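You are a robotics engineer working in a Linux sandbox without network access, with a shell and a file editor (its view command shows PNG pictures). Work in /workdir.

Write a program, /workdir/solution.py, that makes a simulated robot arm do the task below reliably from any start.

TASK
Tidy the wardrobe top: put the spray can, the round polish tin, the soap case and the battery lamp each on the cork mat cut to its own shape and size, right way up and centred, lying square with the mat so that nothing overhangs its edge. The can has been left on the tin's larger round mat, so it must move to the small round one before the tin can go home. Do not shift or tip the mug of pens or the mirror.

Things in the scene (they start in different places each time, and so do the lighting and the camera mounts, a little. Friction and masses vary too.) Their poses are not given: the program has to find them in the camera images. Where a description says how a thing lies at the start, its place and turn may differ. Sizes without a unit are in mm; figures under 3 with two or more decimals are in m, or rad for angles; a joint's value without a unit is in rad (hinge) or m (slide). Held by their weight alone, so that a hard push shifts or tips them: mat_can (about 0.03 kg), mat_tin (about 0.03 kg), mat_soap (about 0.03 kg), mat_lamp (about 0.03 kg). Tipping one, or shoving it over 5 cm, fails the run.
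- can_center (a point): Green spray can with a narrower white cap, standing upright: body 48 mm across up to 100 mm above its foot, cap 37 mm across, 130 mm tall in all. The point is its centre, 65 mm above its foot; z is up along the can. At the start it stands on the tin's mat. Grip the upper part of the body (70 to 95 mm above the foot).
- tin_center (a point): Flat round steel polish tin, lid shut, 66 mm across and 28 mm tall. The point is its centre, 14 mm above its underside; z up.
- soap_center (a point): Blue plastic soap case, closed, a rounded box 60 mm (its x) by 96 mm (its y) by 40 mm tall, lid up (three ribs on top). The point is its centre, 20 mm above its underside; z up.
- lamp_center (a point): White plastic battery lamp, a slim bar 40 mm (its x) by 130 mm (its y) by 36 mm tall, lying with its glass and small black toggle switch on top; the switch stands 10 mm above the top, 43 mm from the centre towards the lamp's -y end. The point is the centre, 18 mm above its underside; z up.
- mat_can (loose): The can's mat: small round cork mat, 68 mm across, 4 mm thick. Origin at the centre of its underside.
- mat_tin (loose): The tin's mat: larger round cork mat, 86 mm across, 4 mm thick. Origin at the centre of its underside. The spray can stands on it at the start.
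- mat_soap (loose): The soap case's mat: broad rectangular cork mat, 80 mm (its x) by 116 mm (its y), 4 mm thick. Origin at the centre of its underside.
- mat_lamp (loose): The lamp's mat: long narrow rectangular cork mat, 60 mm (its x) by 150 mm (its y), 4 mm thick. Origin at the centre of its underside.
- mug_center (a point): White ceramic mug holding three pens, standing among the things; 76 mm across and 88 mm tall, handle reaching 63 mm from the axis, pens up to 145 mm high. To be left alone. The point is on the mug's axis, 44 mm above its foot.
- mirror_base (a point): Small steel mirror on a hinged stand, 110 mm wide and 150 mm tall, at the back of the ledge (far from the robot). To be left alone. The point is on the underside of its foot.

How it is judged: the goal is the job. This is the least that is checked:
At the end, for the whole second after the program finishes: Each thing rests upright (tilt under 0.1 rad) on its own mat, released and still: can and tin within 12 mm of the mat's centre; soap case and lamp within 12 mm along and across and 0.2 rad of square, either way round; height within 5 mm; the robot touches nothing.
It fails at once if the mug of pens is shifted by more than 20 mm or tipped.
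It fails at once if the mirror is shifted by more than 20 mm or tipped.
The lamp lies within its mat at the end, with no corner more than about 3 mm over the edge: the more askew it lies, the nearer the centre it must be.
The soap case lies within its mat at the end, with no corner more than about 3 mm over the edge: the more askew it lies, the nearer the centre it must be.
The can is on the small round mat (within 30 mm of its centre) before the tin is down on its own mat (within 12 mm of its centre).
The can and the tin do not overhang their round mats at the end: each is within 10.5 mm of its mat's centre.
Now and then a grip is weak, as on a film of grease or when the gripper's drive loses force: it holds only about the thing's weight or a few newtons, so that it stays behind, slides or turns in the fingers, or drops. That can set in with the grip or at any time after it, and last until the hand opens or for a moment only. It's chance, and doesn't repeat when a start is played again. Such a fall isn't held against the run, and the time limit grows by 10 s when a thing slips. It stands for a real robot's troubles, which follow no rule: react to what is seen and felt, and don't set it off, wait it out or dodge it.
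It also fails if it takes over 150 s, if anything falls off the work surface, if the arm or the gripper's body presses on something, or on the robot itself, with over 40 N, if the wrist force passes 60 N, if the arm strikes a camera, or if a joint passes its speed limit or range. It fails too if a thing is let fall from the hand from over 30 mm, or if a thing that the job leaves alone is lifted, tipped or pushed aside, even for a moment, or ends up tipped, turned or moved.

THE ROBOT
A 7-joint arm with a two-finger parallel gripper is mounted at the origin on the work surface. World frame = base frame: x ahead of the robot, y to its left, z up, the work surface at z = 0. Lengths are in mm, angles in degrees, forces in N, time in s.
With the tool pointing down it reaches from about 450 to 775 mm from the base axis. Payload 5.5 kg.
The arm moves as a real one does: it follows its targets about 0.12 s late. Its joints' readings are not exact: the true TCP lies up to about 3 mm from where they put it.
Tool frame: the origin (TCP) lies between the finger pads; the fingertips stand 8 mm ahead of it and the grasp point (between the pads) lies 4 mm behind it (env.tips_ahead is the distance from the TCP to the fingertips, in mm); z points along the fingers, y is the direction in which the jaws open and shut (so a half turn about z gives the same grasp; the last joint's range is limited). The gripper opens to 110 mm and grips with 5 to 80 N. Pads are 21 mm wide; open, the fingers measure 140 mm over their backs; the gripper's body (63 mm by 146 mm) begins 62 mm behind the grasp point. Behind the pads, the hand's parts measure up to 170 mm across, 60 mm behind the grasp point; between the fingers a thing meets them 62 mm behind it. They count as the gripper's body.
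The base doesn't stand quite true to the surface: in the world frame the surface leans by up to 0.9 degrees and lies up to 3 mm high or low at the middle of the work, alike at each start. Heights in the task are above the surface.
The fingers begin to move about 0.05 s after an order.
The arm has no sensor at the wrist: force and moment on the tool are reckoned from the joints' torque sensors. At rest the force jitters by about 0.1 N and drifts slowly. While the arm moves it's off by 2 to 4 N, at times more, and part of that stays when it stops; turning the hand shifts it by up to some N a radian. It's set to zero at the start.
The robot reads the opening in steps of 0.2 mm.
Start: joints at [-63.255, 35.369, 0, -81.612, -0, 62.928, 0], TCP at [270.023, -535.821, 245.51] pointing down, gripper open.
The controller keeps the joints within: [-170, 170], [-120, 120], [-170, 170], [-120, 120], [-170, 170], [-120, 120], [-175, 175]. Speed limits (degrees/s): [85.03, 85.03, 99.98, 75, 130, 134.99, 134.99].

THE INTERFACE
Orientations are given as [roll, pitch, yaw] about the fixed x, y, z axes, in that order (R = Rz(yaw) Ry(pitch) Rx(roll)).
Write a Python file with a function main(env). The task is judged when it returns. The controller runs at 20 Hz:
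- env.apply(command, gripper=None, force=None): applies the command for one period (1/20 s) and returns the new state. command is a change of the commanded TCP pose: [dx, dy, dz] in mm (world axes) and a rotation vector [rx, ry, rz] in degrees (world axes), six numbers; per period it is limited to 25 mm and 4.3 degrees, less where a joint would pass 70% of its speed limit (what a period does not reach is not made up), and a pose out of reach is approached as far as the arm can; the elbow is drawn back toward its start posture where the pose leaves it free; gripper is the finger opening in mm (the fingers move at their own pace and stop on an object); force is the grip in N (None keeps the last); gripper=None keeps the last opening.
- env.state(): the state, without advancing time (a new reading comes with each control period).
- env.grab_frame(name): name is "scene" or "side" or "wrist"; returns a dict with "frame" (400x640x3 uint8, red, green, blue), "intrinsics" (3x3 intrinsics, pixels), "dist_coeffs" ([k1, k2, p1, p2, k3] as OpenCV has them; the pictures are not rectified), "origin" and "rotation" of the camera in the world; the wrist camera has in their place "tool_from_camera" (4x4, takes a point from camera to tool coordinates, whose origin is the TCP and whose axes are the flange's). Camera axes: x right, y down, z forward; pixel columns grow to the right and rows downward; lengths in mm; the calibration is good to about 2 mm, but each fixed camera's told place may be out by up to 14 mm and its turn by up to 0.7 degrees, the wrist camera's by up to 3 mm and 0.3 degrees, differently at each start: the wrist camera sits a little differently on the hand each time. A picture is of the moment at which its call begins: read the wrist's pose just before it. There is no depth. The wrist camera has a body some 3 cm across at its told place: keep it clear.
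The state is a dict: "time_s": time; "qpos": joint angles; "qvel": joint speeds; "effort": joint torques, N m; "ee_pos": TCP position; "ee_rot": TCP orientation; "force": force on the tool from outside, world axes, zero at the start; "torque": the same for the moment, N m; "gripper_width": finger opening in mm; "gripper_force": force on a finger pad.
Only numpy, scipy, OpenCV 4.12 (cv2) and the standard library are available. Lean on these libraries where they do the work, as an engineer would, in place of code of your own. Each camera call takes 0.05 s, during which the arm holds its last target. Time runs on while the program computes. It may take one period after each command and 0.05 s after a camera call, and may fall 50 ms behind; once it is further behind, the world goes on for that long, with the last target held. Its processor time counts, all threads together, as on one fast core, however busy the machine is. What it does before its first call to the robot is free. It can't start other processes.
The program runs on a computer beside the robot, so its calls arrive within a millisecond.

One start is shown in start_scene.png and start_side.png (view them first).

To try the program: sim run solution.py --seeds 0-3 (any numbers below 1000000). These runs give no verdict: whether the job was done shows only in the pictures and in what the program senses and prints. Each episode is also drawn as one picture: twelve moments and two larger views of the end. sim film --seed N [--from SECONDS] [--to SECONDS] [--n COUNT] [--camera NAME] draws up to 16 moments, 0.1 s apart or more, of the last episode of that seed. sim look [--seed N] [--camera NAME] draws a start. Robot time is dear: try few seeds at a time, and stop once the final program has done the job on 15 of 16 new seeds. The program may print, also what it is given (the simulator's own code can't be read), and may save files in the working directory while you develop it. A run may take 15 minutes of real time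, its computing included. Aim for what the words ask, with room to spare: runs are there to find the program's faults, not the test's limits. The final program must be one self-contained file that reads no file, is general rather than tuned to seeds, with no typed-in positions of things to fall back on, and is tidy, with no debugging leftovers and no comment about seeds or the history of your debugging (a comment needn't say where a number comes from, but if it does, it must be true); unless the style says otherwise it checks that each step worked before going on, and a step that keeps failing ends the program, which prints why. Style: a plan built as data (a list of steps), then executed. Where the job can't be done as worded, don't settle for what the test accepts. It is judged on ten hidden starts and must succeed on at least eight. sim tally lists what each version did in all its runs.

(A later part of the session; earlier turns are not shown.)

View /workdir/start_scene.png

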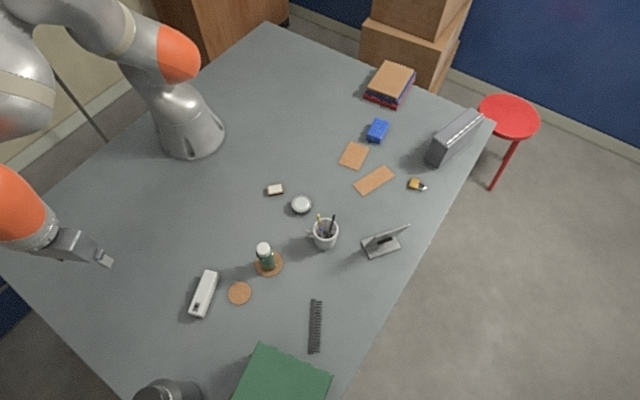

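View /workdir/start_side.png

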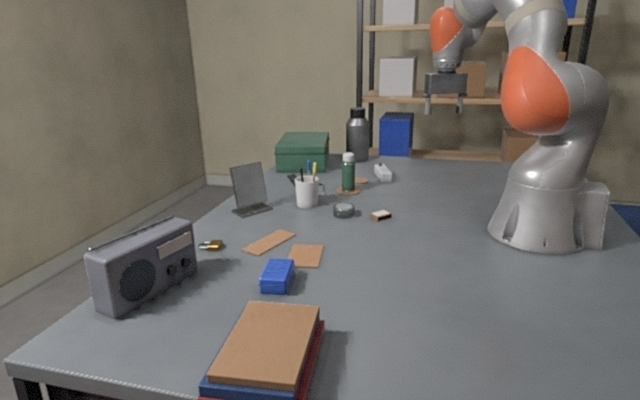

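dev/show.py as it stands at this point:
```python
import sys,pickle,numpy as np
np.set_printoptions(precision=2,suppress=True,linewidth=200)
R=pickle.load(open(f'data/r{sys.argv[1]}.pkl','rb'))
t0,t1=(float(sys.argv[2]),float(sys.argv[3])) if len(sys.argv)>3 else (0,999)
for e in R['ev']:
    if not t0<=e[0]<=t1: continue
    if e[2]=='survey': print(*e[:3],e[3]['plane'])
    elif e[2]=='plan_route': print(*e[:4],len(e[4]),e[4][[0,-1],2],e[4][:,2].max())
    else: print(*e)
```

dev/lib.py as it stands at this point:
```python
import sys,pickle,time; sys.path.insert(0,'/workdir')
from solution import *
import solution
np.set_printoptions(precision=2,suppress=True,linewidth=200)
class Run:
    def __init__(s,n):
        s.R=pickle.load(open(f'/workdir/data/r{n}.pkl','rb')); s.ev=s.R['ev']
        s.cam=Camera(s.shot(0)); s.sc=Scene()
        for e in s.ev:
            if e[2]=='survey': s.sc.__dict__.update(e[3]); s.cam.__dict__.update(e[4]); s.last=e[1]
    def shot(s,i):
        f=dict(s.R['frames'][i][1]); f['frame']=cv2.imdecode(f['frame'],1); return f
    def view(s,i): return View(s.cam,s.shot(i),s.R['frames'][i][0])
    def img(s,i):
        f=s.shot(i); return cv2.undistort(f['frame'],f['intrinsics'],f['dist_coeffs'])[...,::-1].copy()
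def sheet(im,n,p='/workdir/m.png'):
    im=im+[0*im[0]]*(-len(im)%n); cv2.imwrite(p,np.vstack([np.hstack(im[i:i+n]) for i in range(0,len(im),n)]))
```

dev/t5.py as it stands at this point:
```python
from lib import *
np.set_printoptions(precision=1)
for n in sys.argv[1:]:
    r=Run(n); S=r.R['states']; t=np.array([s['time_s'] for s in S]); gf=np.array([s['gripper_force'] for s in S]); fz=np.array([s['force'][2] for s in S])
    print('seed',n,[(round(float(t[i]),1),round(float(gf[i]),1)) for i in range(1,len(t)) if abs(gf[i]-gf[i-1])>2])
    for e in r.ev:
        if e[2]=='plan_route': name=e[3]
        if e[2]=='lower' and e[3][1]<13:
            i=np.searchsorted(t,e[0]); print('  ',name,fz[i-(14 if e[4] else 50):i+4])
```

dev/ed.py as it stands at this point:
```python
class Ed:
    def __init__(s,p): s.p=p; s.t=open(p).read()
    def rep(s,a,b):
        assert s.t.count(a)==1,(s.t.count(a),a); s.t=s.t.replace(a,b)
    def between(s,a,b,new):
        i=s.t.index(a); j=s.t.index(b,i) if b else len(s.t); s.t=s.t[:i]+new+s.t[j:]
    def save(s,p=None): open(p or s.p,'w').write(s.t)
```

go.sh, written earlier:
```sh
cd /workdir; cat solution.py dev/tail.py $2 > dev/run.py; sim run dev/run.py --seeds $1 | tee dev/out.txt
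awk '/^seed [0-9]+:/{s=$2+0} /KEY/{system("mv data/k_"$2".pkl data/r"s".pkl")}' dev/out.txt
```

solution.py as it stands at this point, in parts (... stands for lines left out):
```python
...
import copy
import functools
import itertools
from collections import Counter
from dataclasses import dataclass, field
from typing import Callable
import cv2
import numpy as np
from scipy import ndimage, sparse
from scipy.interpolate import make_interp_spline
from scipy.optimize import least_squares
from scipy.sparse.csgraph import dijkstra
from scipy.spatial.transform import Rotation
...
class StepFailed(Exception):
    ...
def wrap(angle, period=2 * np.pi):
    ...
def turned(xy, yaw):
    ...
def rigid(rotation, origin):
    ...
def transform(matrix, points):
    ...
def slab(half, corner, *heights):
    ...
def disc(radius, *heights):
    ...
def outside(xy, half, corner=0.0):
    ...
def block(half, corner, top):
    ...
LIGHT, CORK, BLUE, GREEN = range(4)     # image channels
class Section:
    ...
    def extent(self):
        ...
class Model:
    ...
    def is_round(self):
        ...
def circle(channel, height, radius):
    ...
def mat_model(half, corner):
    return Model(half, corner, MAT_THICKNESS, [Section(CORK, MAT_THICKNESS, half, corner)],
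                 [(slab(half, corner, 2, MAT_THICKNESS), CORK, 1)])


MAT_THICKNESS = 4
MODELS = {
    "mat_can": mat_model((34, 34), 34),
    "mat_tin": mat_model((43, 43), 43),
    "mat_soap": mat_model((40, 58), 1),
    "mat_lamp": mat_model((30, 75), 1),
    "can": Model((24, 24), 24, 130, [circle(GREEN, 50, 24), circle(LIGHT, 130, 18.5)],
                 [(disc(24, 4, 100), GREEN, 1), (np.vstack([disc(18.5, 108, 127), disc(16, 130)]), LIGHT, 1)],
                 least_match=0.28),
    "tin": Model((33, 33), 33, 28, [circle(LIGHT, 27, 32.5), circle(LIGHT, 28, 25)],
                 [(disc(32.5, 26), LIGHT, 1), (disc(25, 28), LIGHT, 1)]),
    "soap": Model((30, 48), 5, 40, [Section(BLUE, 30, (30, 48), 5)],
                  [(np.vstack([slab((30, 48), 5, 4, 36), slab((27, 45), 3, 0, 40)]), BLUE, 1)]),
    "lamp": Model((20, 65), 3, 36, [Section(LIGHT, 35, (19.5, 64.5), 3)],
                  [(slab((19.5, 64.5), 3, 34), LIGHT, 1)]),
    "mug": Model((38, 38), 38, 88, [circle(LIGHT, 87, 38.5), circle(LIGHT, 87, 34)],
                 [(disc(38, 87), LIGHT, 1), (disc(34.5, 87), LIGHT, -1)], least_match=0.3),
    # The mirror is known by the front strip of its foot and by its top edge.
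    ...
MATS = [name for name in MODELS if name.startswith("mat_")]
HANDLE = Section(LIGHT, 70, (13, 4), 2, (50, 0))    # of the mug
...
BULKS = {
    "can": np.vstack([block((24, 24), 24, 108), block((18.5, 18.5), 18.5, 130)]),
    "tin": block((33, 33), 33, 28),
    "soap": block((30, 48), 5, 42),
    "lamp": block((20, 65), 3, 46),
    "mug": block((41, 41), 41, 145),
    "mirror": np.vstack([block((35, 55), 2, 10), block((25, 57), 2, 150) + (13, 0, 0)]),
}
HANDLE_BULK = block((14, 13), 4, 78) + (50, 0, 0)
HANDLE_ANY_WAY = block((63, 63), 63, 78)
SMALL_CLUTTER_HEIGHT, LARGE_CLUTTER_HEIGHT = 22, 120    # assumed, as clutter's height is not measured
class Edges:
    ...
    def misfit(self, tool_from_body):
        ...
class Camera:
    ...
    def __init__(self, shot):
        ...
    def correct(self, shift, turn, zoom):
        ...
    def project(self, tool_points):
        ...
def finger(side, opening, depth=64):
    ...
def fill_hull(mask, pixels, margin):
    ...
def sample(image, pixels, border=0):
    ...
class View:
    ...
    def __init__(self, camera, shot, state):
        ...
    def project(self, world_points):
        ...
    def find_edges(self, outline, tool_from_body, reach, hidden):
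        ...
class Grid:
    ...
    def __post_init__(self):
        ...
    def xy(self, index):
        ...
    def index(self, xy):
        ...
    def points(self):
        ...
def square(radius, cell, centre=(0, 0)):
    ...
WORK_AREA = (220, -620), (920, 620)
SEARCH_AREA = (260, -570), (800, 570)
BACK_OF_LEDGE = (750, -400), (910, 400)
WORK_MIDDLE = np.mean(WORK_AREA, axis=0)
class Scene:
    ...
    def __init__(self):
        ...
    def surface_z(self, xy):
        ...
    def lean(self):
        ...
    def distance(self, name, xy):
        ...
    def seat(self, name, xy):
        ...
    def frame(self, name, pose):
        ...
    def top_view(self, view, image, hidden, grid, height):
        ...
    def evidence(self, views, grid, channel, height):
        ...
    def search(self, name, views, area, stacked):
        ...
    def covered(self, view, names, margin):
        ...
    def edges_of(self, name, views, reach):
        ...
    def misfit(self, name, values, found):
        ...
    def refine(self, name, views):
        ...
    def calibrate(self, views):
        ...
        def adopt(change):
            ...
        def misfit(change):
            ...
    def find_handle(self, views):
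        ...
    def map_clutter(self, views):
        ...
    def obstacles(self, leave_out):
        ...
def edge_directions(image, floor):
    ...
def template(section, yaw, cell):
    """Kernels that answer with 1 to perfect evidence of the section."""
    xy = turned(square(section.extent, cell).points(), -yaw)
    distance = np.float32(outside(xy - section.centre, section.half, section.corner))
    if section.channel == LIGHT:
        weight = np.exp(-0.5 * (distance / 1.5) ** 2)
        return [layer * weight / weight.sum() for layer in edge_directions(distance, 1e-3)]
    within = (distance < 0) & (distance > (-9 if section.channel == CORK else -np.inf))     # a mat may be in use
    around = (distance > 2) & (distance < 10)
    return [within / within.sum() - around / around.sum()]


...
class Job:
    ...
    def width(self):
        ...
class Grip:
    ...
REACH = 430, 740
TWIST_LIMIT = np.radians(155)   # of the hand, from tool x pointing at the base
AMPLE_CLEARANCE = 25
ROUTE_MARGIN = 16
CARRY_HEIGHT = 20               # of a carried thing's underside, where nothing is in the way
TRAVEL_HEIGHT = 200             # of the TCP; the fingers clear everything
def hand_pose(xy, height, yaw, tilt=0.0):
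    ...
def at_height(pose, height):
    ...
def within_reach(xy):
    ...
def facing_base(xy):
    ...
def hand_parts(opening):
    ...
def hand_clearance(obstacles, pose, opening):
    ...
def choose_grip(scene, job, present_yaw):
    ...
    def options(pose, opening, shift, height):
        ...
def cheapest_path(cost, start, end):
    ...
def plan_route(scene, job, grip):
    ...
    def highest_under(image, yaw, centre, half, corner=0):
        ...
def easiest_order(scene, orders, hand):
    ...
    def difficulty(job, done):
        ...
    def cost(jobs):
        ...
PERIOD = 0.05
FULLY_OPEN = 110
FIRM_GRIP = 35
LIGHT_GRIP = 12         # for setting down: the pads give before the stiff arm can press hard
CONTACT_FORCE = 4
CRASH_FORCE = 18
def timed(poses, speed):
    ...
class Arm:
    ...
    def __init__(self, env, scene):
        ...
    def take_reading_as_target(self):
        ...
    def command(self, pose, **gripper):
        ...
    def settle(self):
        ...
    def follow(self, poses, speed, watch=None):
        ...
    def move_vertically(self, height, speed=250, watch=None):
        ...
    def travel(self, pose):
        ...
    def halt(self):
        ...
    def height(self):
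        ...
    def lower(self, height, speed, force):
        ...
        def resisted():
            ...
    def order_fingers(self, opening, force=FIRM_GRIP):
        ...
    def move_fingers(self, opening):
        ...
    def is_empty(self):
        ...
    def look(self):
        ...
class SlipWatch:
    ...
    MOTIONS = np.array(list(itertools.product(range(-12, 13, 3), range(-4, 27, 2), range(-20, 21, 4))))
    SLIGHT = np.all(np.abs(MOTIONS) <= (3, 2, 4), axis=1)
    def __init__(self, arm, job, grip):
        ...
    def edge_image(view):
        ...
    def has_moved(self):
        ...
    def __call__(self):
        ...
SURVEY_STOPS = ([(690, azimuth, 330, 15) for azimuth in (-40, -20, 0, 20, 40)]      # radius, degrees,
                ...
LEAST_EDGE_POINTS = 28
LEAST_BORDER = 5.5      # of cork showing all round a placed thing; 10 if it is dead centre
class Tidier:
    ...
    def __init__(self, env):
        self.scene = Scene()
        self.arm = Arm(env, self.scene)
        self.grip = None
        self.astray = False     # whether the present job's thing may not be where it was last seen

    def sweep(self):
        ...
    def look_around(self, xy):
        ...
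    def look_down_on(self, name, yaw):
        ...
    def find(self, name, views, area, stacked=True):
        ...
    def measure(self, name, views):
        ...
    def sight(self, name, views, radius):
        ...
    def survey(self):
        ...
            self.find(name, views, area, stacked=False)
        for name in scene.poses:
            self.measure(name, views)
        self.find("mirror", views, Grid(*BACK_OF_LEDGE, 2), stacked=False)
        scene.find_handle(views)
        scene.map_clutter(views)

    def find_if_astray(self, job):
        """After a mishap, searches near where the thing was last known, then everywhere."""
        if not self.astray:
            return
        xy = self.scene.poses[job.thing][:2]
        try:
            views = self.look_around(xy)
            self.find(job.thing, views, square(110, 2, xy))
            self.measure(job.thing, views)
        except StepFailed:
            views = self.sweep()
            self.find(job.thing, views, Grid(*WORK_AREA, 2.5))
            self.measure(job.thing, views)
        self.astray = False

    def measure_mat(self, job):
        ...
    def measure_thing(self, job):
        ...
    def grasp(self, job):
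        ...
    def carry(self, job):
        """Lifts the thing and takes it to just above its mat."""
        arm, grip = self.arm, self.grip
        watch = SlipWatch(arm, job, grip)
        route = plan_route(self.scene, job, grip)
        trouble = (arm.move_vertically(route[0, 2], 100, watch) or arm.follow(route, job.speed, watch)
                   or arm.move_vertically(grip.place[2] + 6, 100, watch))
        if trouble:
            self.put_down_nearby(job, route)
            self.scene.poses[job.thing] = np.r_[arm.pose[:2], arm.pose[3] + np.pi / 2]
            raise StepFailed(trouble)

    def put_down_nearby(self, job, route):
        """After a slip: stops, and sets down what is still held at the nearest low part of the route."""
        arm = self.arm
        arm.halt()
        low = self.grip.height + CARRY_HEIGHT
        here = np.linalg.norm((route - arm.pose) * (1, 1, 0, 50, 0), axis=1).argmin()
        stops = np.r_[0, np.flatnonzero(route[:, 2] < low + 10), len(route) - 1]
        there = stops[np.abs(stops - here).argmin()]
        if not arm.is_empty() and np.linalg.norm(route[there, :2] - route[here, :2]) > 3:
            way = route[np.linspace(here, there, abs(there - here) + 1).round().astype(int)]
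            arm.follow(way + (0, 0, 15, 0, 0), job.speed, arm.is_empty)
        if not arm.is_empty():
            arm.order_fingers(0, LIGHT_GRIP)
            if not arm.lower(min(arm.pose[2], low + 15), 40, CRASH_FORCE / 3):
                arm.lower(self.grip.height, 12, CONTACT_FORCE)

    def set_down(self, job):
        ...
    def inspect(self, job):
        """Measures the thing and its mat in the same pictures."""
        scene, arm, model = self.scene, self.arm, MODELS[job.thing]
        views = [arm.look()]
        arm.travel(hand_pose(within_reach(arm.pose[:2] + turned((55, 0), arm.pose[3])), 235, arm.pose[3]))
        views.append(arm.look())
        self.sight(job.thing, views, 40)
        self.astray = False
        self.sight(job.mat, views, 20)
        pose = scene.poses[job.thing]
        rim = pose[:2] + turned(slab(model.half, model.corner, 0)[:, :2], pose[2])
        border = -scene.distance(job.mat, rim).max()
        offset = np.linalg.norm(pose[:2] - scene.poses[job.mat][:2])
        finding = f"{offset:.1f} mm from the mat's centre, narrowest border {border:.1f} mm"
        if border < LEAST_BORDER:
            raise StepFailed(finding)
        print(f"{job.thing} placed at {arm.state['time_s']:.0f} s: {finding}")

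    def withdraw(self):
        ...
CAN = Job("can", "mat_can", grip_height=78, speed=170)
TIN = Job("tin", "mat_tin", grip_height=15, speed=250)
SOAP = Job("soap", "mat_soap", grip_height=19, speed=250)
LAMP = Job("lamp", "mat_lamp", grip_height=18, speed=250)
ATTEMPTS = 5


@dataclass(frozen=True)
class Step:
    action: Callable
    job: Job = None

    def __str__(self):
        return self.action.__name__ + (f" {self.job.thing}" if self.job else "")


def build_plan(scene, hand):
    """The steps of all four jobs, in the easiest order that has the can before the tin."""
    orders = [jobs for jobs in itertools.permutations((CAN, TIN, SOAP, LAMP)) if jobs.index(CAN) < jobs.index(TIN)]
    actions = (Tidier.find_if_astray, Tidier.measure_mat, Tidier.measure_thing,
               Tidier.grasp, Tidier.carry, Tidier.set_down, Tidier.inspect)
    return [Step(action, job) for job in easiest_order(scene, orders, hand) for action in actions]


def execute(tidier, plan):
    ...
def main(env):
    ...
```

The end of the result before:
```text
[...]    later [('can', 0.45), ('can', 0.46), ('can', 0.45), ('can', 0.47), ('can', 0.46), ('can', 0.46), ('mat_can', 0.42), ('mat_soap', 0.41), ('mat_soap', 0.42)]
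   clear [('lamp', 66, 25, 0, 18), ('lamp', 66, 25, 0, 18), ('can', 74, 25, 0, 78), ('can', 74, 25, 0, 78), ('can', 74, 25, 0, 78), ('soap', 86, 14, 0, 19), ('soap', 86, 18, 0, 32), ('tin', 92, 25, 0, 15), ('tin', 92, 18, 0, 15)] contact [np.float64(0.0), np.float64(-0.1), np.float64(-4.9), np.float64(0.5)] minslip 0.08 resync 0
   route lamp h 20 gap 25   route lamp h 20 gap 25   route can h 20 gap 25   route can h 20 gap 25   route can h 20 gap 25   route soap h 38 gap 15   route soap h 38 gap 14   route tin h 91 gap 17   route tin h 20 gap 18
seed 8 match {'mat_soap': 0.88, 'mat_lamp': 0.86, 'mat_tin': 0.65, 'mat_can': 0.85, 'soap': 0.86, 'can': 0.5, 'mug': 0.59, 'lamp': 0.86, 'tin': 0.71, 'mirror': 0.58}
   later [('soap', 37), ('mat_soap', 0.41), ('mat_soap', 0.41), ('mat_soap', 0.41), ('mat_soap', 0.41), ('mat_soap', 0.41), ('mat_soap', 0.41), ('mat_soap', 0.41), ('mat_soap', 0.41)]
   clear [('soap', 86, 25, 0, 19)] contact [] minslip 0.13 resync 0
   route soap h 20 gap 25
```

```bash
cd /workdir; python3 dev/show.py 7 44 48;python3 dev/show.py 7 86 109 | grep -v "\[0 0 0\]"; python3 dev/show.py 7 120 130; cat > dev/t8.py <<'E'
from lib import *
r=Run(8); f=[e[1] for e in r.ev if e[2]=='search' and e[3]=='mat_soap'][1]
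im=[r.img(i) for i in (f-6,f-4,f-2,f,f+1,f+3)]
r=Run(7); im+=[r.img(e[1]) for e in r.ev if e[2]=='search' and e[3][:3]=='mat' and e[5]<.5]
im+=[r.img([e[1] for e in r.ev if e[0]<t][-1]) for t in (47,61,125)]
sheet(im,3)
for s in r.R['states']:
    if np.linalg.norm(s['force'])>17: print(s['time_s'],s['ee_pos'],s['force'],s['gripper_force'],s['gripper_width'])
E
python3 dev/t8.py
```

View /workdir/m.png

```text
44.1 49 lower (np.float64(152.0), 220, 18) False 152.1
45.55 49 lower (np.float64(82.0), 70, 9.0) False 82.1
45.9 49 move_fingers 0 47.432
45.95 50 plan_route can 39 [98. 98.] 98.0
46.1 51 slip [0 0 0] 0.88 0.88
46.25 52 slip [-3  2 -4] 0.56 0.56
46.4 53 slip [-6  6 -8] 0.34 0.19
46.45 54 slip [-3 14 -8] 0.38 0.11
46.65 54 lower (np.float64(95.60000000000001), 40, 6.0) False 95.5
47.05 54 lower (78, 12, 4) True 96.1
47.25 54 move_fingers 61.432 60.742
87.25 124 slip [ 0 26  4] 0.41 0.16
87.3 125 slip [-6 26  0] 0.36 0.11
88.85 125 lower (54, 40, 6.0) False 54.0
89.5 125 lower (19, 12, 4) True 52.5
89.7 125 move_fingers 74.98400000000001 74.294
91.05 125 move_fingers 110 108.658
93.45 128 search soap [470.08  90.76  -0.39] 0.98
93.45 128 refine soap [470.01  90.9   -0.39] 115
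94.6 129 search mat_soap [388.98 340.47  -0.26] 0.95
94.6 129 refine mat_soap [388.87 340.21  -0.22] 48
95.85 130 search soap [470.01  90.9   -0.39] 0.99
95.85 130 refine soap [470.11  91.09  -0.4 ] 46
95.85 130 measure_thing soap [ 1.17  1.35 86.   18.    0.   32.  ]
97.6 130 lower (np.float64(58.0), 220, 18) False 58.0
98.45 130 lower (np.float64(32.0), 70, 9.0) False 32.0
98.75 130 move_fingers 0 59.774
98.8 131 plan_route soap 71 [70. 52.] 70.0
107.15 165 lower (np.float64(31.0), 5, 4) False 31.1
107.35 165 move_fingers 74.01599999999999 73.32600000000001
108.8 165 move_fingers 110 108.658
120.1 184 slip [0 0 0] 0.95 0.95
120.25 185 slip [0 0 0] 0.95 0.95
120.4 186 slip [0 0 0] 0.93 0.93
120.55 187 slip [0 0 0] 0.93 0.93
120.7 188 slip [0 0 0] 0.91 0.91
120.85 189 slip [0 0 0] 0.92 0.92
121.0 190 slip [0 4 0] 0.86 0.71
121.15 191 slip [  3  -2 -20] 0.12 0.09
121.2 192 slip [ 6  8 16] 0.11 0.08
122.85 192 lower (50, 40, 6.0) False 50.0
126.15 192 lower (15, 12, 4) False 15.0
126.35 192 move_fingers 80.55 79.86
127.85 192 move_fingers 110 109.142
89.25 [452.14  82.74  54.  ] [-3.6  -5.13 30.38] 14.372702632681467 60.984
89.3 [452.44  82.65  53.9 ] [-7.45 -6.81 46.77] 22.867265483291703 60.984
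```

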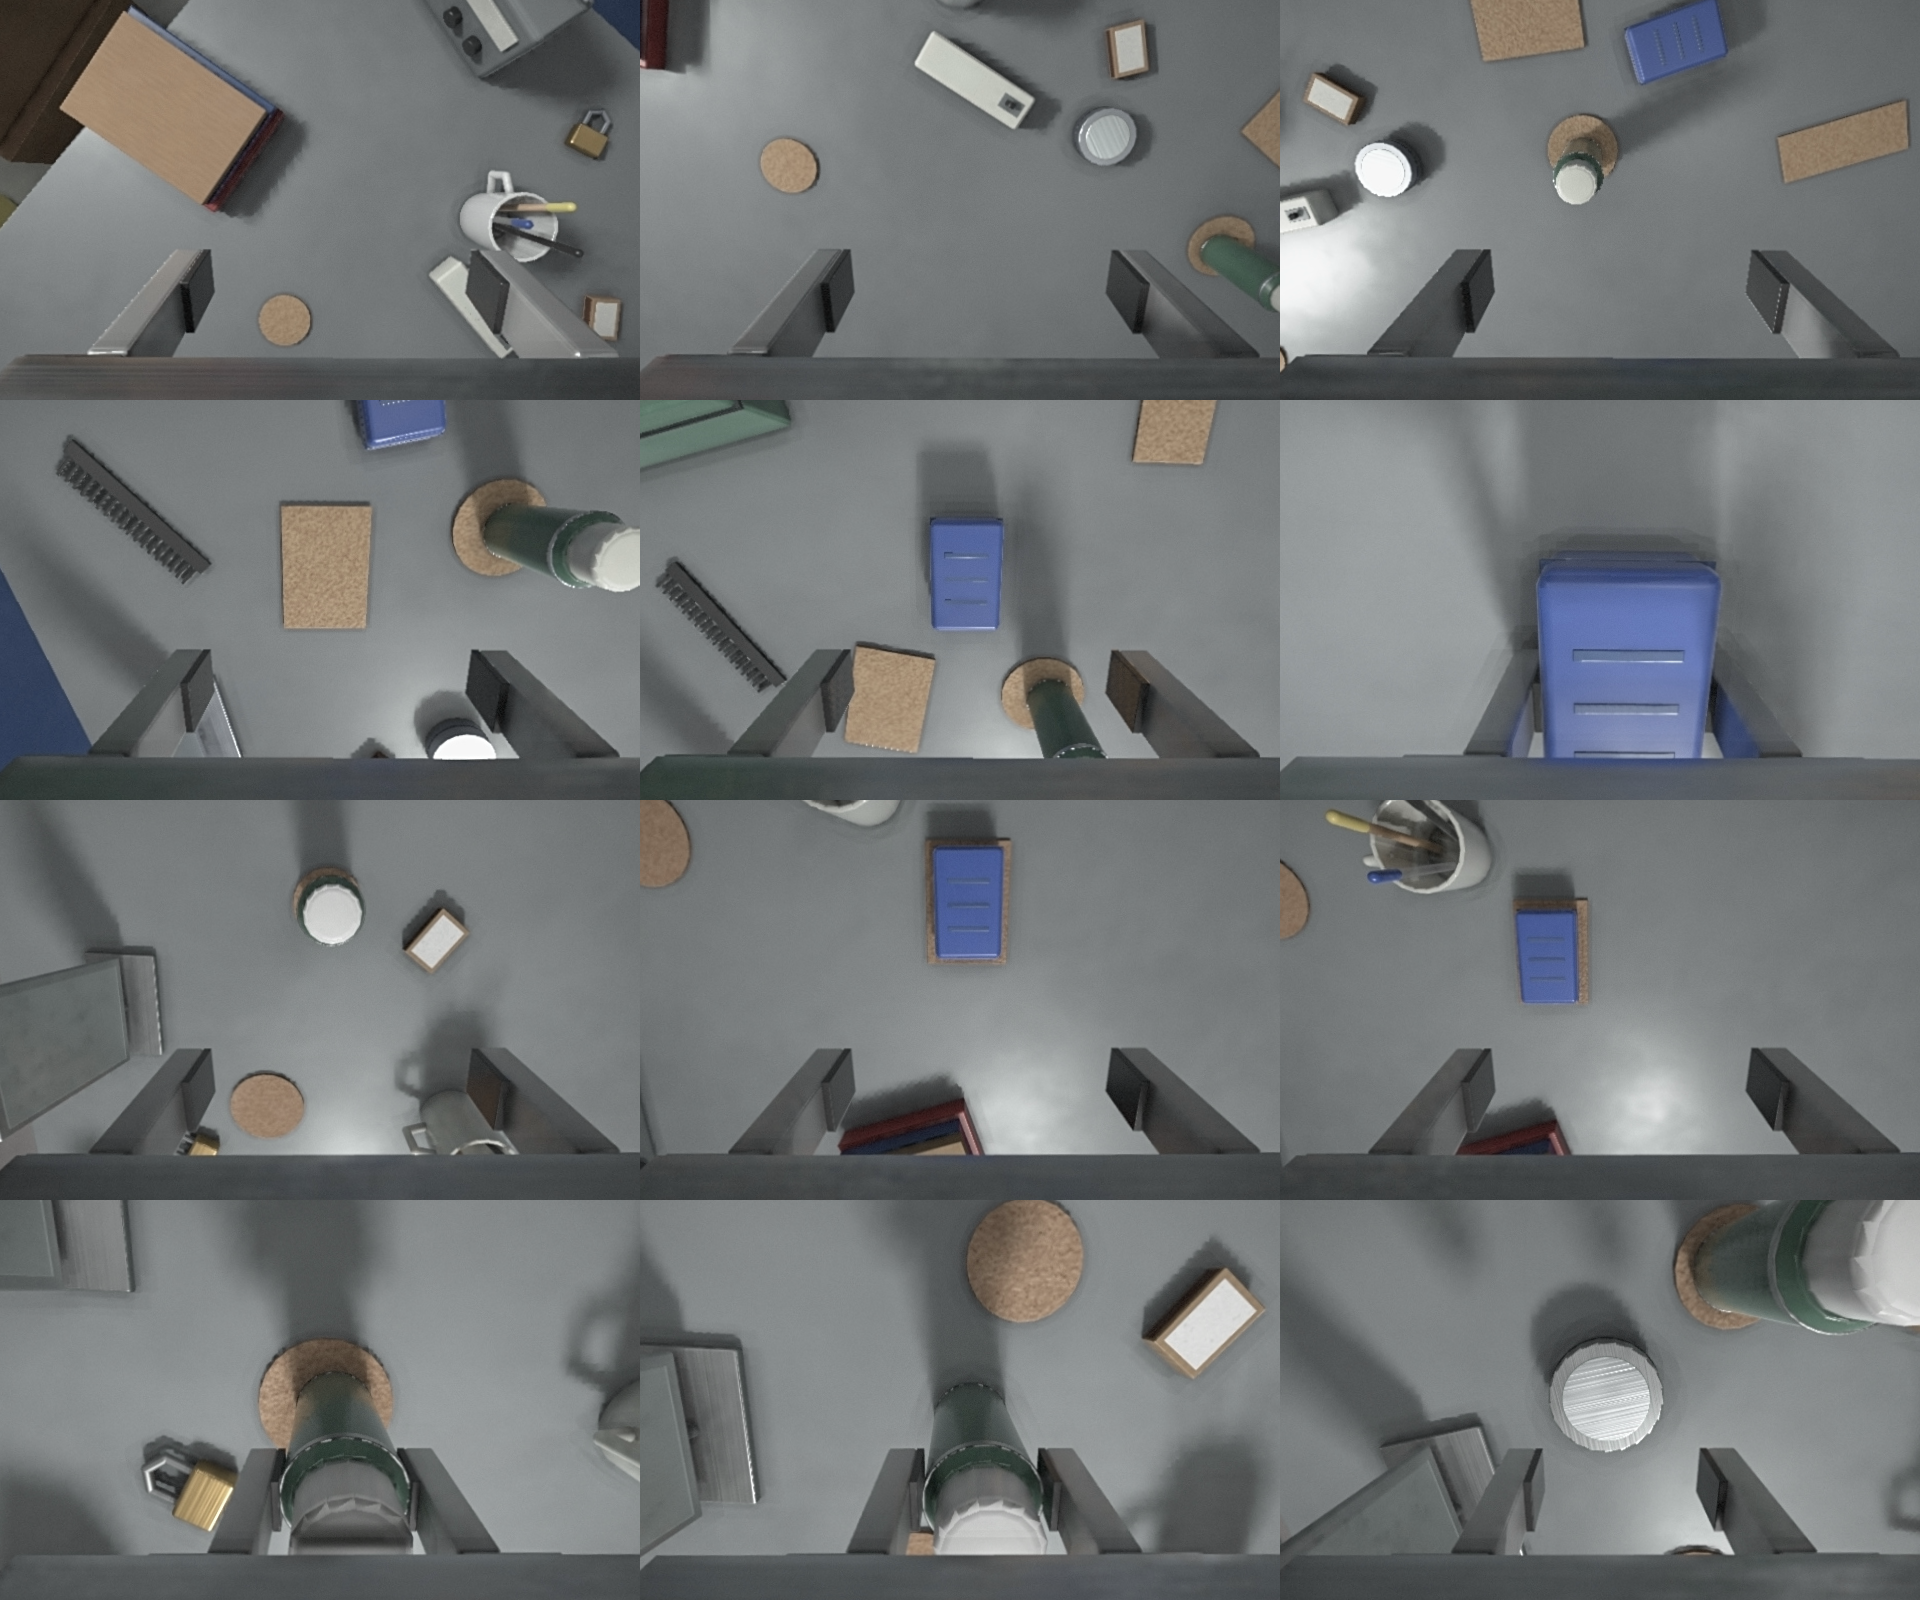

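```bash
cd /workdir; python3 dev/t5.py 7 | grep -A1 "soap"; python3 - <<'E'
import sys; sys.path.insert(0,'dev')
from ed import Ed
e=Ed('solution.py')
e.rep("[(slab(half, corner, 2, MAT_THICKNESS), CORK, 1)])","[(slab(half, corner, 2, MAT_THICKNESS), CORK, 1)], least_match=0.15)    # may be mostly covered")
e.rep("-np.inf))     # a mat may be in use","-np.inf))     # a mat's border")
e.rep("low + 15), 40,","low + 20), 40,")
e.rep("arm.lower(self.grip.height, 12, CONTACT_FORCE)","arm.lower(self.grip.height, 7, CONTACT_FORCE)")
e.rep('''    def find_if_astray(self, job):
        """After a mishap, searches near where the thing was last known, then everywhere."""
''','''    def recover(self, job):
        """After a mishap: lets go, and searches near where the thing was last known, then everywhere."""
        self.withdraw()
''')
e.rep('''where it was last seen
''','''where it was last seen
        self.in_doubt = set()   # things that a slipping thing may have knocked
''')
e.rep('''            raise StepFailed(trouble)''','''            self.in_doubt |= {name for name in MODELS if self.scene.distance(name, arm.pose[:2]) < 150}
            raise StepFailed(trouble)''')
e.rep('''        print(f"{job.thing} placed at {arm.state['time_s']:.0f} s: {finding}")
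''','''        self.in_doubt.discard(job.thing)
        print(f"{job.thing} in place at {arm.state['time_s']:.0f} s: {finding}")

    def inspect_if_in_doubt(self, job):
        if job.thing in self.in_doubt:
            self.look_down_on(job.thing, choose_grip(self.scene, job, self.arm.pose[3]).pick[3])
            self.astray = True
            self.inspect(job)
''')
e.between("def build_plan","def main",'''def steps_of(job):
    actions = Tidier.measure_mat, Tidier.measure_thing, Tidier.grasp, Tidier.carry, Tidier.set_down, Tidier.inspect
    return [Step(action, job) for action in actions]


def build_plan(scene, hand):
    """The steps of all four jobs, in the easiest order that has the can before the tin."""
    orders = [jobs for jobs in itertools.permutations((CAN, TIN, SOAP, LAMP)) if jobs.index(CAN) < jobs.index(TIN)]
    jobs = easiest_order(scene, orders, hand)
    return [step for job in jobs for step in steps_of(job)] + [Step(Tidier.inspect_if_in_doubt, job) for job in jobs]


def execute(tidier, plan):
    """Runs the steps in turn; a failed step starts its job afresh. Returns whether all got done."""
    failures = Counter()
    while plan:
        step, *plan = plan
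        try:
            step.run(tidier)
        except StepFailed as reason:
            print(f"{step} failed at {tidier.arm.state['time_s']:.0f} s: {reason}")
            failures[step.job] += 1
            if failures[step.job] == ATTEMPTS:
                print(f"Giving up at '{step}' after {ATTEMPTS} attempts: {reason}")
                tidier.withdraw()
                return False
            while plan and plan[0].job == step.job:
                plan.pop(0)
            plan = ([Step(Tidier.recover, step.job)] + steps_of(step.job) if step.job else [step]) + plan
    return True


''')
e.rep('''    def __str__(self):''','''    def run(self, tidier):
        self.action(tidier, *([self.job] if self.job else []))

    def __str__(self):''')
e.save()
E
bash dev/go.sh 8 dev/i2.py; bash dev/go.sh 9-12; python3 dev/sum.py 8 9 10 11 12 | sed 's/np.float64//g'
```

View /workdir/m.png

```text
   soap [ 0.   0.1  0.1  0.2  0.3  0.4  1.1  1.4  1.2 30.4 46.8  4.2  1.3  1.2  1.3  1.4  1.4  1.4]
   soap [-1.1 -1.2 -1.  -1.1 -1.3 -1.1 -1.   1.6  1.7  2.1  2.   2.   1.5  1.5  1.   1.1  0.6  0.8  0.7  0.5 -0.1  0.3  0.5  0.2  0.6  1.   1.2  1.2  1.3  1.2  1.4  1.7  1.3  1.7  1.8  1.8  1.9  1.8  1.8
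  1.9  2.3  1.9  2.2  2.   2.   1.9  1.6  1.3  1.   0.9  0.8  3.7 -0.4 -0.1]
seed 8: ran (124.16 s, 3.56 s of it while the program computed)
  peaks (forces smoothed over 0.04 s; joint_speed as a share of its limit): {'wrist_N': 11.77, 'joint_speed': 0.58}
  printed:
    inject soap 21.7
    carry soap failed at 23 s: it slid or turned in the fingers
    soap in place at 38 s: 0.9 mm from the mat's centre, narrowest border 9.1 mm
    inject can 49.9
    carry can failed at 51 s: it slid or turned in the fingers
    can in place at 67 s: 0.9 mm from the mat's centre, narrowest border 9.1 mm
    inject tin 75.4
    carry tin failed at 76 s: it slid or turned in the fingers
    tin in place at 91 s: 1.0 mm from the mat's centre, narrowest border 9.0 mm
    inject lamp 102.7
    carry lamp failed at 103 s: it slid or turned in the fingers
    lamp in place at 120 s: 0.8 mm from the mat's centre, narrowest border 9.1 mm
    soap in place at 122 s: 1.0 mm from the mat's centre, narrowest border 9.0 mm
    All four things are on their mats.
    KEY 53903
seed 8 drawn, picture: /workdir/pics/film_16_8.png
1 run
seed 9: ran (83.73 s, 3.58 s of it while the program computed)
  peaks (forces smoothed over 0.04 s; joint_speed as a share of its limit): {'wrist_N': 11.25, 'joint_speed': 0.54}
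  printed:
    lamp in place at 32 s: 1.3 mm from the mat's centre, narrowest border 8.8 mm
    can in place at 49 s: 1.0 mm from the mat's centre, narrowest border 9.0 mm
    tin in place at 66 s: 0.7 mm from the mat's centre, narrowest border 9.3 mm
    soap: no contact felt at the mat's height; the inspection will tell
    soap in place at 82 s: 1.4 mm from the mat's centre, narrowest border 8.4 mm
    All four things are on their mats.
    KEY 41560
seed 10: ran (79.62 s, 3.72 s of it while the program computed)
  peaks (forces smoothed over 0.04 s; joint_speed as a share of its limit): {'wrist_N': 15.39, 'joint_speed': 0.55}
  printed:
    soap in place at 28 s: 1.0 mm from the mat's centre, narrowest border 9.2 mm
    can in place at 45 s: 0.9 mm from the mat's centre, narrowest border 9.1 mm
    lamp in place at 58 s: 1.2 mm from the mat's centre, narrowest border 8.8 mm
    tin in place at 78 s: 0.5 mm from the mat's centre, narrowest border 9.5 mm
    All four things are on their mats.
    KEY 56484
seed 11: ran (70.6 s, 3.3 s of it while the program computed)
  peaks (forces smoothed over 0.04 s; joint_speed as a share of its limit): {'wrist_N': 12.62, 'joint_speed': 0.58}
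  printed:
    lamp in place at 26 s: 0.2 mm from the mat's centre, narrowest border 9.6 mm
    can: no contact felt at the mat's height; the inspection will tell
    can in place at 40 s: 1.0 mm from the mat's centre, narrowest border 9.0 mm
    tin in place at 55 s: 0.7 mm from the mat's centre, narrowest border 9.3 mm
    soap in place at 69 s: 2.3 mm from the mat's centre, narrowest border 7.7 mm
    All four things are on their mats.
    KEY 49591
seed 12: ran (70.93 s, 3.52 s of it while the program computed)
  peaks (forces smoothed over 0.04 s; joint_speed as a share of its limit): {'wrist_N': 18.22, 'joint_speed': 0.58}
  printed:
    lamp in place at 29 s: 0.5 mm from the mat's centre, narrowest border 9.5 mm
    soap in place at 44 s: 1.4 mm from the mat's centre, narrowest border 8.5 mm
    can in place at 57 s: 0.8 mm from the mat's centre, narrowest border 9.2 mm
    tin in place at 69 s: 0.6 mm from the mat's centre, narrowest border 9.4 mm
    All four things are on their mats.
    KEY 63810
seed 9 drawn, picture: /workdir/pics/film_20_9.png
seed 10 drawn, picture: /workdir/pics/film_20_10.png
seed 11 drawn, picture: /workdir/pics/film_20_11.png
seed 12 drawn, picture: /workdir/pics/film_20_12.png
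4 run
seed 8 match {'mat_soap': 0.88, 'mat_lamp': 0.86, 'mat_tin': 0.65, 'mat_can': 0.85, 'soap': 0.86, 'can': 0.5, 'mug': 0.59, 'lamp': 0.86, 'tin': 0.71, 'mirror': 0.58}
   later [('soap', 36), ('mat_soap', 0.41), ('mat_soap', 0.49), ('can', 0.48), ('can', 0.46), ('can', 0.45), ('can', 0.45), ('mat_can', 0.46), ('mat_tin', 31), ('mat_soap', 0.5)]
   clear [('soap', 86, 25, 0, 19), ('soap', 86, 25, 0, 19), ('can', 74, 25, 0, 78), ('can', 74, 25, 0, 78), ('tin', 92, 25, 0, 15), ('tin', 92, 25, 0, 15), ('lamp', 66, 17, -18, 31), ('lamp', 66, 25, 0, 18)] contact [(0.0), (0.4), (0.2), (-0.4)] minslip 0.09 resync 0
   route soap h 20 gap 25   route soap h 20 gap 25   route can h 20 gap 25   route can h 20 gap 25   route tin h 20 gap 25   route tin h 20 gap 25   route lamp h 20 gap 17   route lamp h 20 gap 25
seed 9 match {'mat_soap': 0.91, 'mat_lamp': 0.89, 'mat_tin': 0.68, 'mat_can': 0.93, 'soap': 0.82, 'can': 0.47, 'mug': 0.5, 'lamp': 0.85, 'tin': 0.57, 'mirror': 0.58}
   later [('can', 0.41), ('can', 0.41), ('mat_can', 0.41), ('mat_soap', 0.46)]
   clear [('lamp', 66, 22, 0, 18), ('can', 74, 25, 0, 78), ('tin', 92, 25, 0, 15), ('soap', 86, 25, 0, 19)] contact [(-0.1), (-0.1), (1.0), (-4.9)] minslip 0.55 resync 0
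   route lamp h 20 gap 22   route can h 23 gap 15   route tin h 20 gap 18   route soap h 20 gap 25
seed 10 match {'mat_soap': 0.89, 'mat_lamp': 0.85, 'mat_tin': 0.68, 'mat_can': 0.92, 'soap': 0.65, 'can': 0.49, 'mug': 0.57, 'lamp': 0.9, 'tin': 0.81, 'mirror': 0.57}
   later [('soap', 39), ('mat_soap', 0.5), ('can', 0.45), ('can', 0.46), ('mat_can', 0.47)]
   clear [('soap', 86, 25, 0, 19), ('can', 74, 25, 0, 78), ('lamp', 66, 25, 0, 18), ('tin', 92, 25, 0, 15)] contact [(0.1), (-0.3), (0.9), (1.7)] minslip 0.58 resync 0
   route soap h 20 gap 25   route can h 20 gap 25   route lamp h 20 gap 25   route tin h 45 gap 14
seed 11 match {'mat_soap': 0.91, 'mat_lamp': 0.94, 'mat_tin': 0.7, 'mat_can': 0.93, 'soap': 0.7, 'can': 0.48, 'mug': 0.6, 'lamp': 0.75, 'tin': 0.58, 'mirror': 0.58}
   later [('can', 0.47), ('can', 0.45), ('mat_can', 0.48), ('tin', 0.47), ('mat_soap', 0.41)]
   clear [('lamp', 66, 25, 0, 18), ('can', 74, 25, 0, 78), ('tin', 92, 25, 0, 15), ('soap', 86, 25, 0, 19)] contact [(3.7), (-4.9), (0.3), (0.4)] minslip 0.63 resync 0
   route lamp h 20 gap 25   route can h 20 gap 25   route tin h 20 gap 25   route soap h 20 gap 25
seed 12 match {'mat_soap': 0.88, 'mat_lamp': 0.84, 'mat_tin': 0.63, 'mat_can': 0.84, 'soap': 0.8, 'can': 0.52, 'mug': 0.62, 'lamp': 0.7, 'tin': 0.77, 'mirror': 0.5}
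   later [('mat_soap', 0.45), ('can', 0.49), ('can', 0.46), ('mat_can', 0.43)]
   clear [('lamp', 66, 25, 0, 18), ('soap', 86, 14, 0, 19), ('can', 74, 25, 0, 78), ('tin', 92, 25, 0, 15)] contact [(0.5), (-0.1), (0.2), (0.5)] minslip 0.7 resync 0
   route lamp h 20 gap 25   route soap h 20 gap 25   route can h 20 gap 25   route tin h 20 gap 25
```

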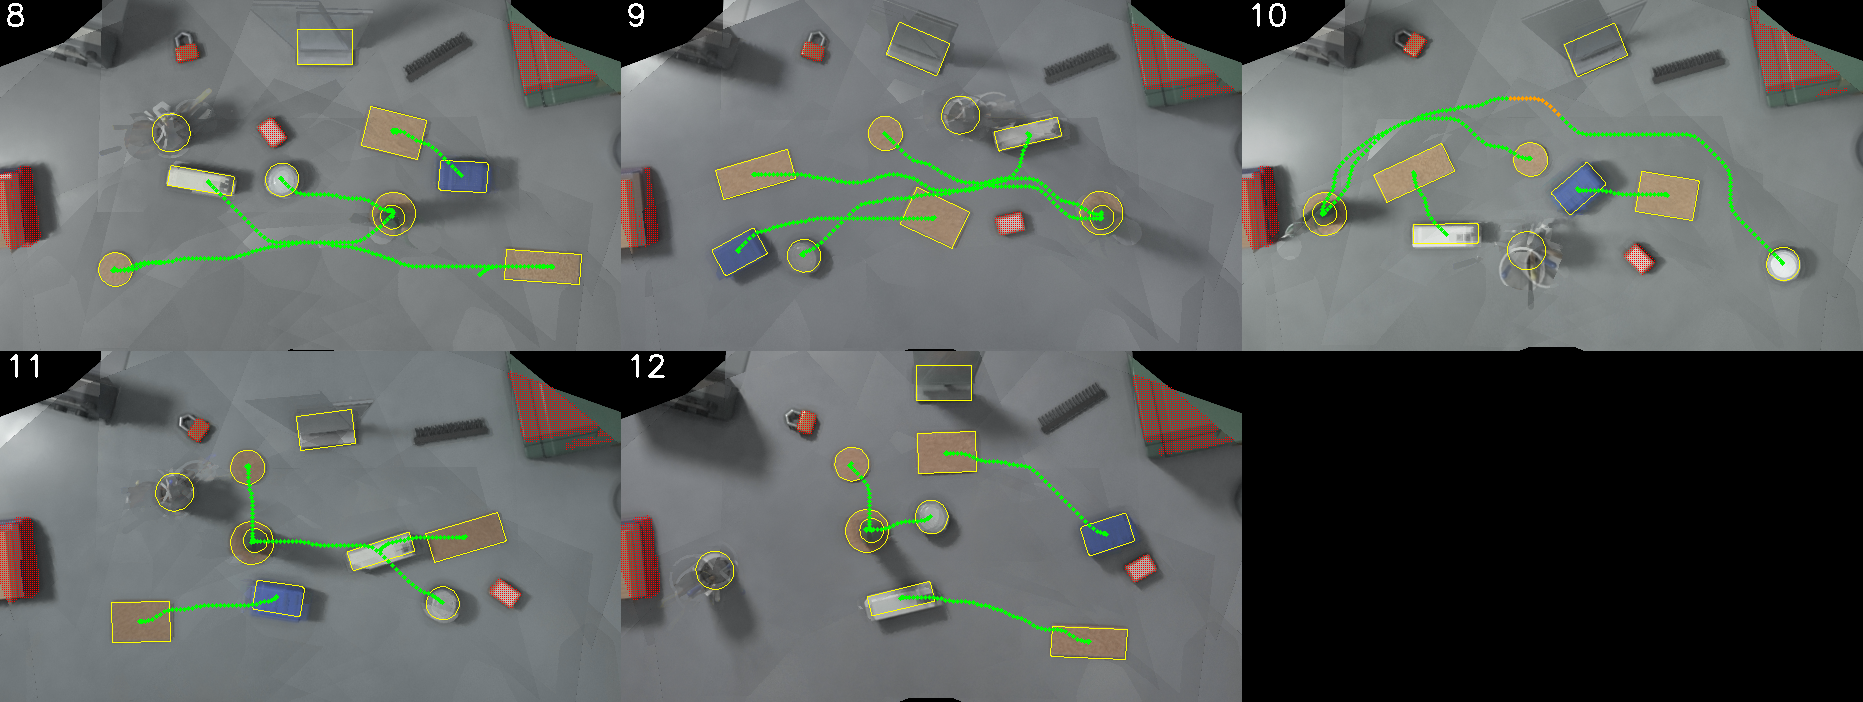

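```bash
cd /workdir; python3 dev/t5.py 9 11; python3 dev/show.py 11 20 24
```

```text
seed 9 [(21.6, 4.7), (21.6, 35.0), (27.9, 12.0), (29.5, 35.0), (29.6, 0.0), (38.2, 35.0), (44.7, 12.0), (46.4, 35.0), (46.5, 0.0), (55.5, 35.0), (61.8, 12.0), (63.4, 35.0), (63.4, 0.0), (71.7, 5.2), (71.8, 34.9), (77.1, 12.0), (79.7, 0.0)]
   lamp [-2.1 -1.8 -2.1 -2.3 -2.6 -3.  -3.  -2.7 -2.9 -2.9 -2.2  0.4  7.9 11.1 -0.5 -2.1 -0.7 -0.5]
   can [-2.1 -1.7 -1.8 -2.1 -2.1 -1.9 -1.8 -2.3 -2.5 -1.3  5.6  8.7 -0.1 -1.7 -2.1 -0.2 -0.3 -0.4]
   tin [-2.  -2.1 -1.9 -1.6 -1.8 -1.9 -2.2 -2.3 -2.3  4.4  9.5  0.3 -1.8 -1.7 -1.7 -0.9 -0.9 -0.8]
   soap [-0.3 -0.6 -0.5 -0.4 -0.5 -0.8 -0.7 -0.7 -0.6 -0.4 -0.9 -1.  -1.2 -1.4 -1.6 -1.5 -1.1  1.2  1.1  1.   0.9  0.6  0.3  0.3  0.3  0.4  0.2  0.5  0.1  0.3  0.   0.   0.2  0.5  0.8  0.6  0.6  0.6  0.4
  0.6  0.8  0.6  0.2  0.4  0.9  1.1  0.7  0.5  0.3  0.6  0.4 -0.4 -0.4 -0.5]
seed 11 [(19.2, 4.2), (19.3, 35.0), (22.7, 12.0), (23.5, 35.0), (23.6, 0.0), (32.0, 2.1), (32.0, 35.0), (35.7, 12.0), (38.2, 35.0), (38.3, 0.0), (46.3, 35.0), (51.2, 12.0), (52.9, 35.0), (52.9, 0.0), (61.1, 4.6), (61.1, 35.0), (65.1, 12.0), (66.6, 35.0), (66.7, 0.0)]
   lamp [-0.1 -0.5 -0.2 -0.2 -0.1 -0.1 -0.3 -0.4 -0.2 -0.2 -0.7 -0.2  8.2 12.  -0.3 -0.8  0.5  0.5]
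   can [-0.6 -0.8 -0.1 -0.2  2.1  2.2  2.2  2.1  2.2  1.8  1.9  1.4  1.5  1.7  1.6  1.5  1.6  1.5  1.6  1.8  1.7  1.6  1.4  1.1  0.9  0.9  1.   1.   1.   1.2  1.   1.2  1.6  1.6  1.4  1.4  1.4  1.8  2.
  2.1  1.7  1.6  1.9  2.2  2.2  2.3  2.   2.   2.   2.1  3.6  0.5  0.9  0.8]
   tin [ 0.1  0.   0.3  0.2  0.3  0.3 -0.1 -0.9  0.3 11.3 14.2  0.7 -0.8 -1.  -0.9 -0.1 -0.1 -0.2]
   soap [ 0.3  0.2  0.2  0.   0.4  0.4  0.4  0.4  0.4  0.4  0.7  7.5 16.6  1.2  0.5  2.1  1.9  1.6]
20.04 17 slip [0 0 0] 0.93 0.93
20.39 18 slip [0 0 0] 0.89 0.89
20.54 19 slip [0 0 0] 0.9 0.9
20.69 20 slip [0 0 0] 0.92 0.92
20.84 21 slip [0 0 0] 0.91 0.91
20.99 22 slip [0 0 0] 0.91 0.91
21.14 23 slip [0 0 0] 0.9 0.9
21.29 24 slip [0 0 0] 0.88 0.88
21.44 25 slip [0 0 0] 0.87 0.87
21.59 26 slip [0 0 0] 0.9 0.9
21.74 27 slip [0 0 0] 0.91 0.91
22.09 28 slip [0 0 0] 0.88 0.88
22.24 29 slip [0 0 0] 0.92 0.92
22.39 30 slip [0 0 0] 0.92 0.92
23.49 30 lower (np.float64(17.0), 5, 4) True 25.7
23.69 30 move_fingers 53.93 53.24
```

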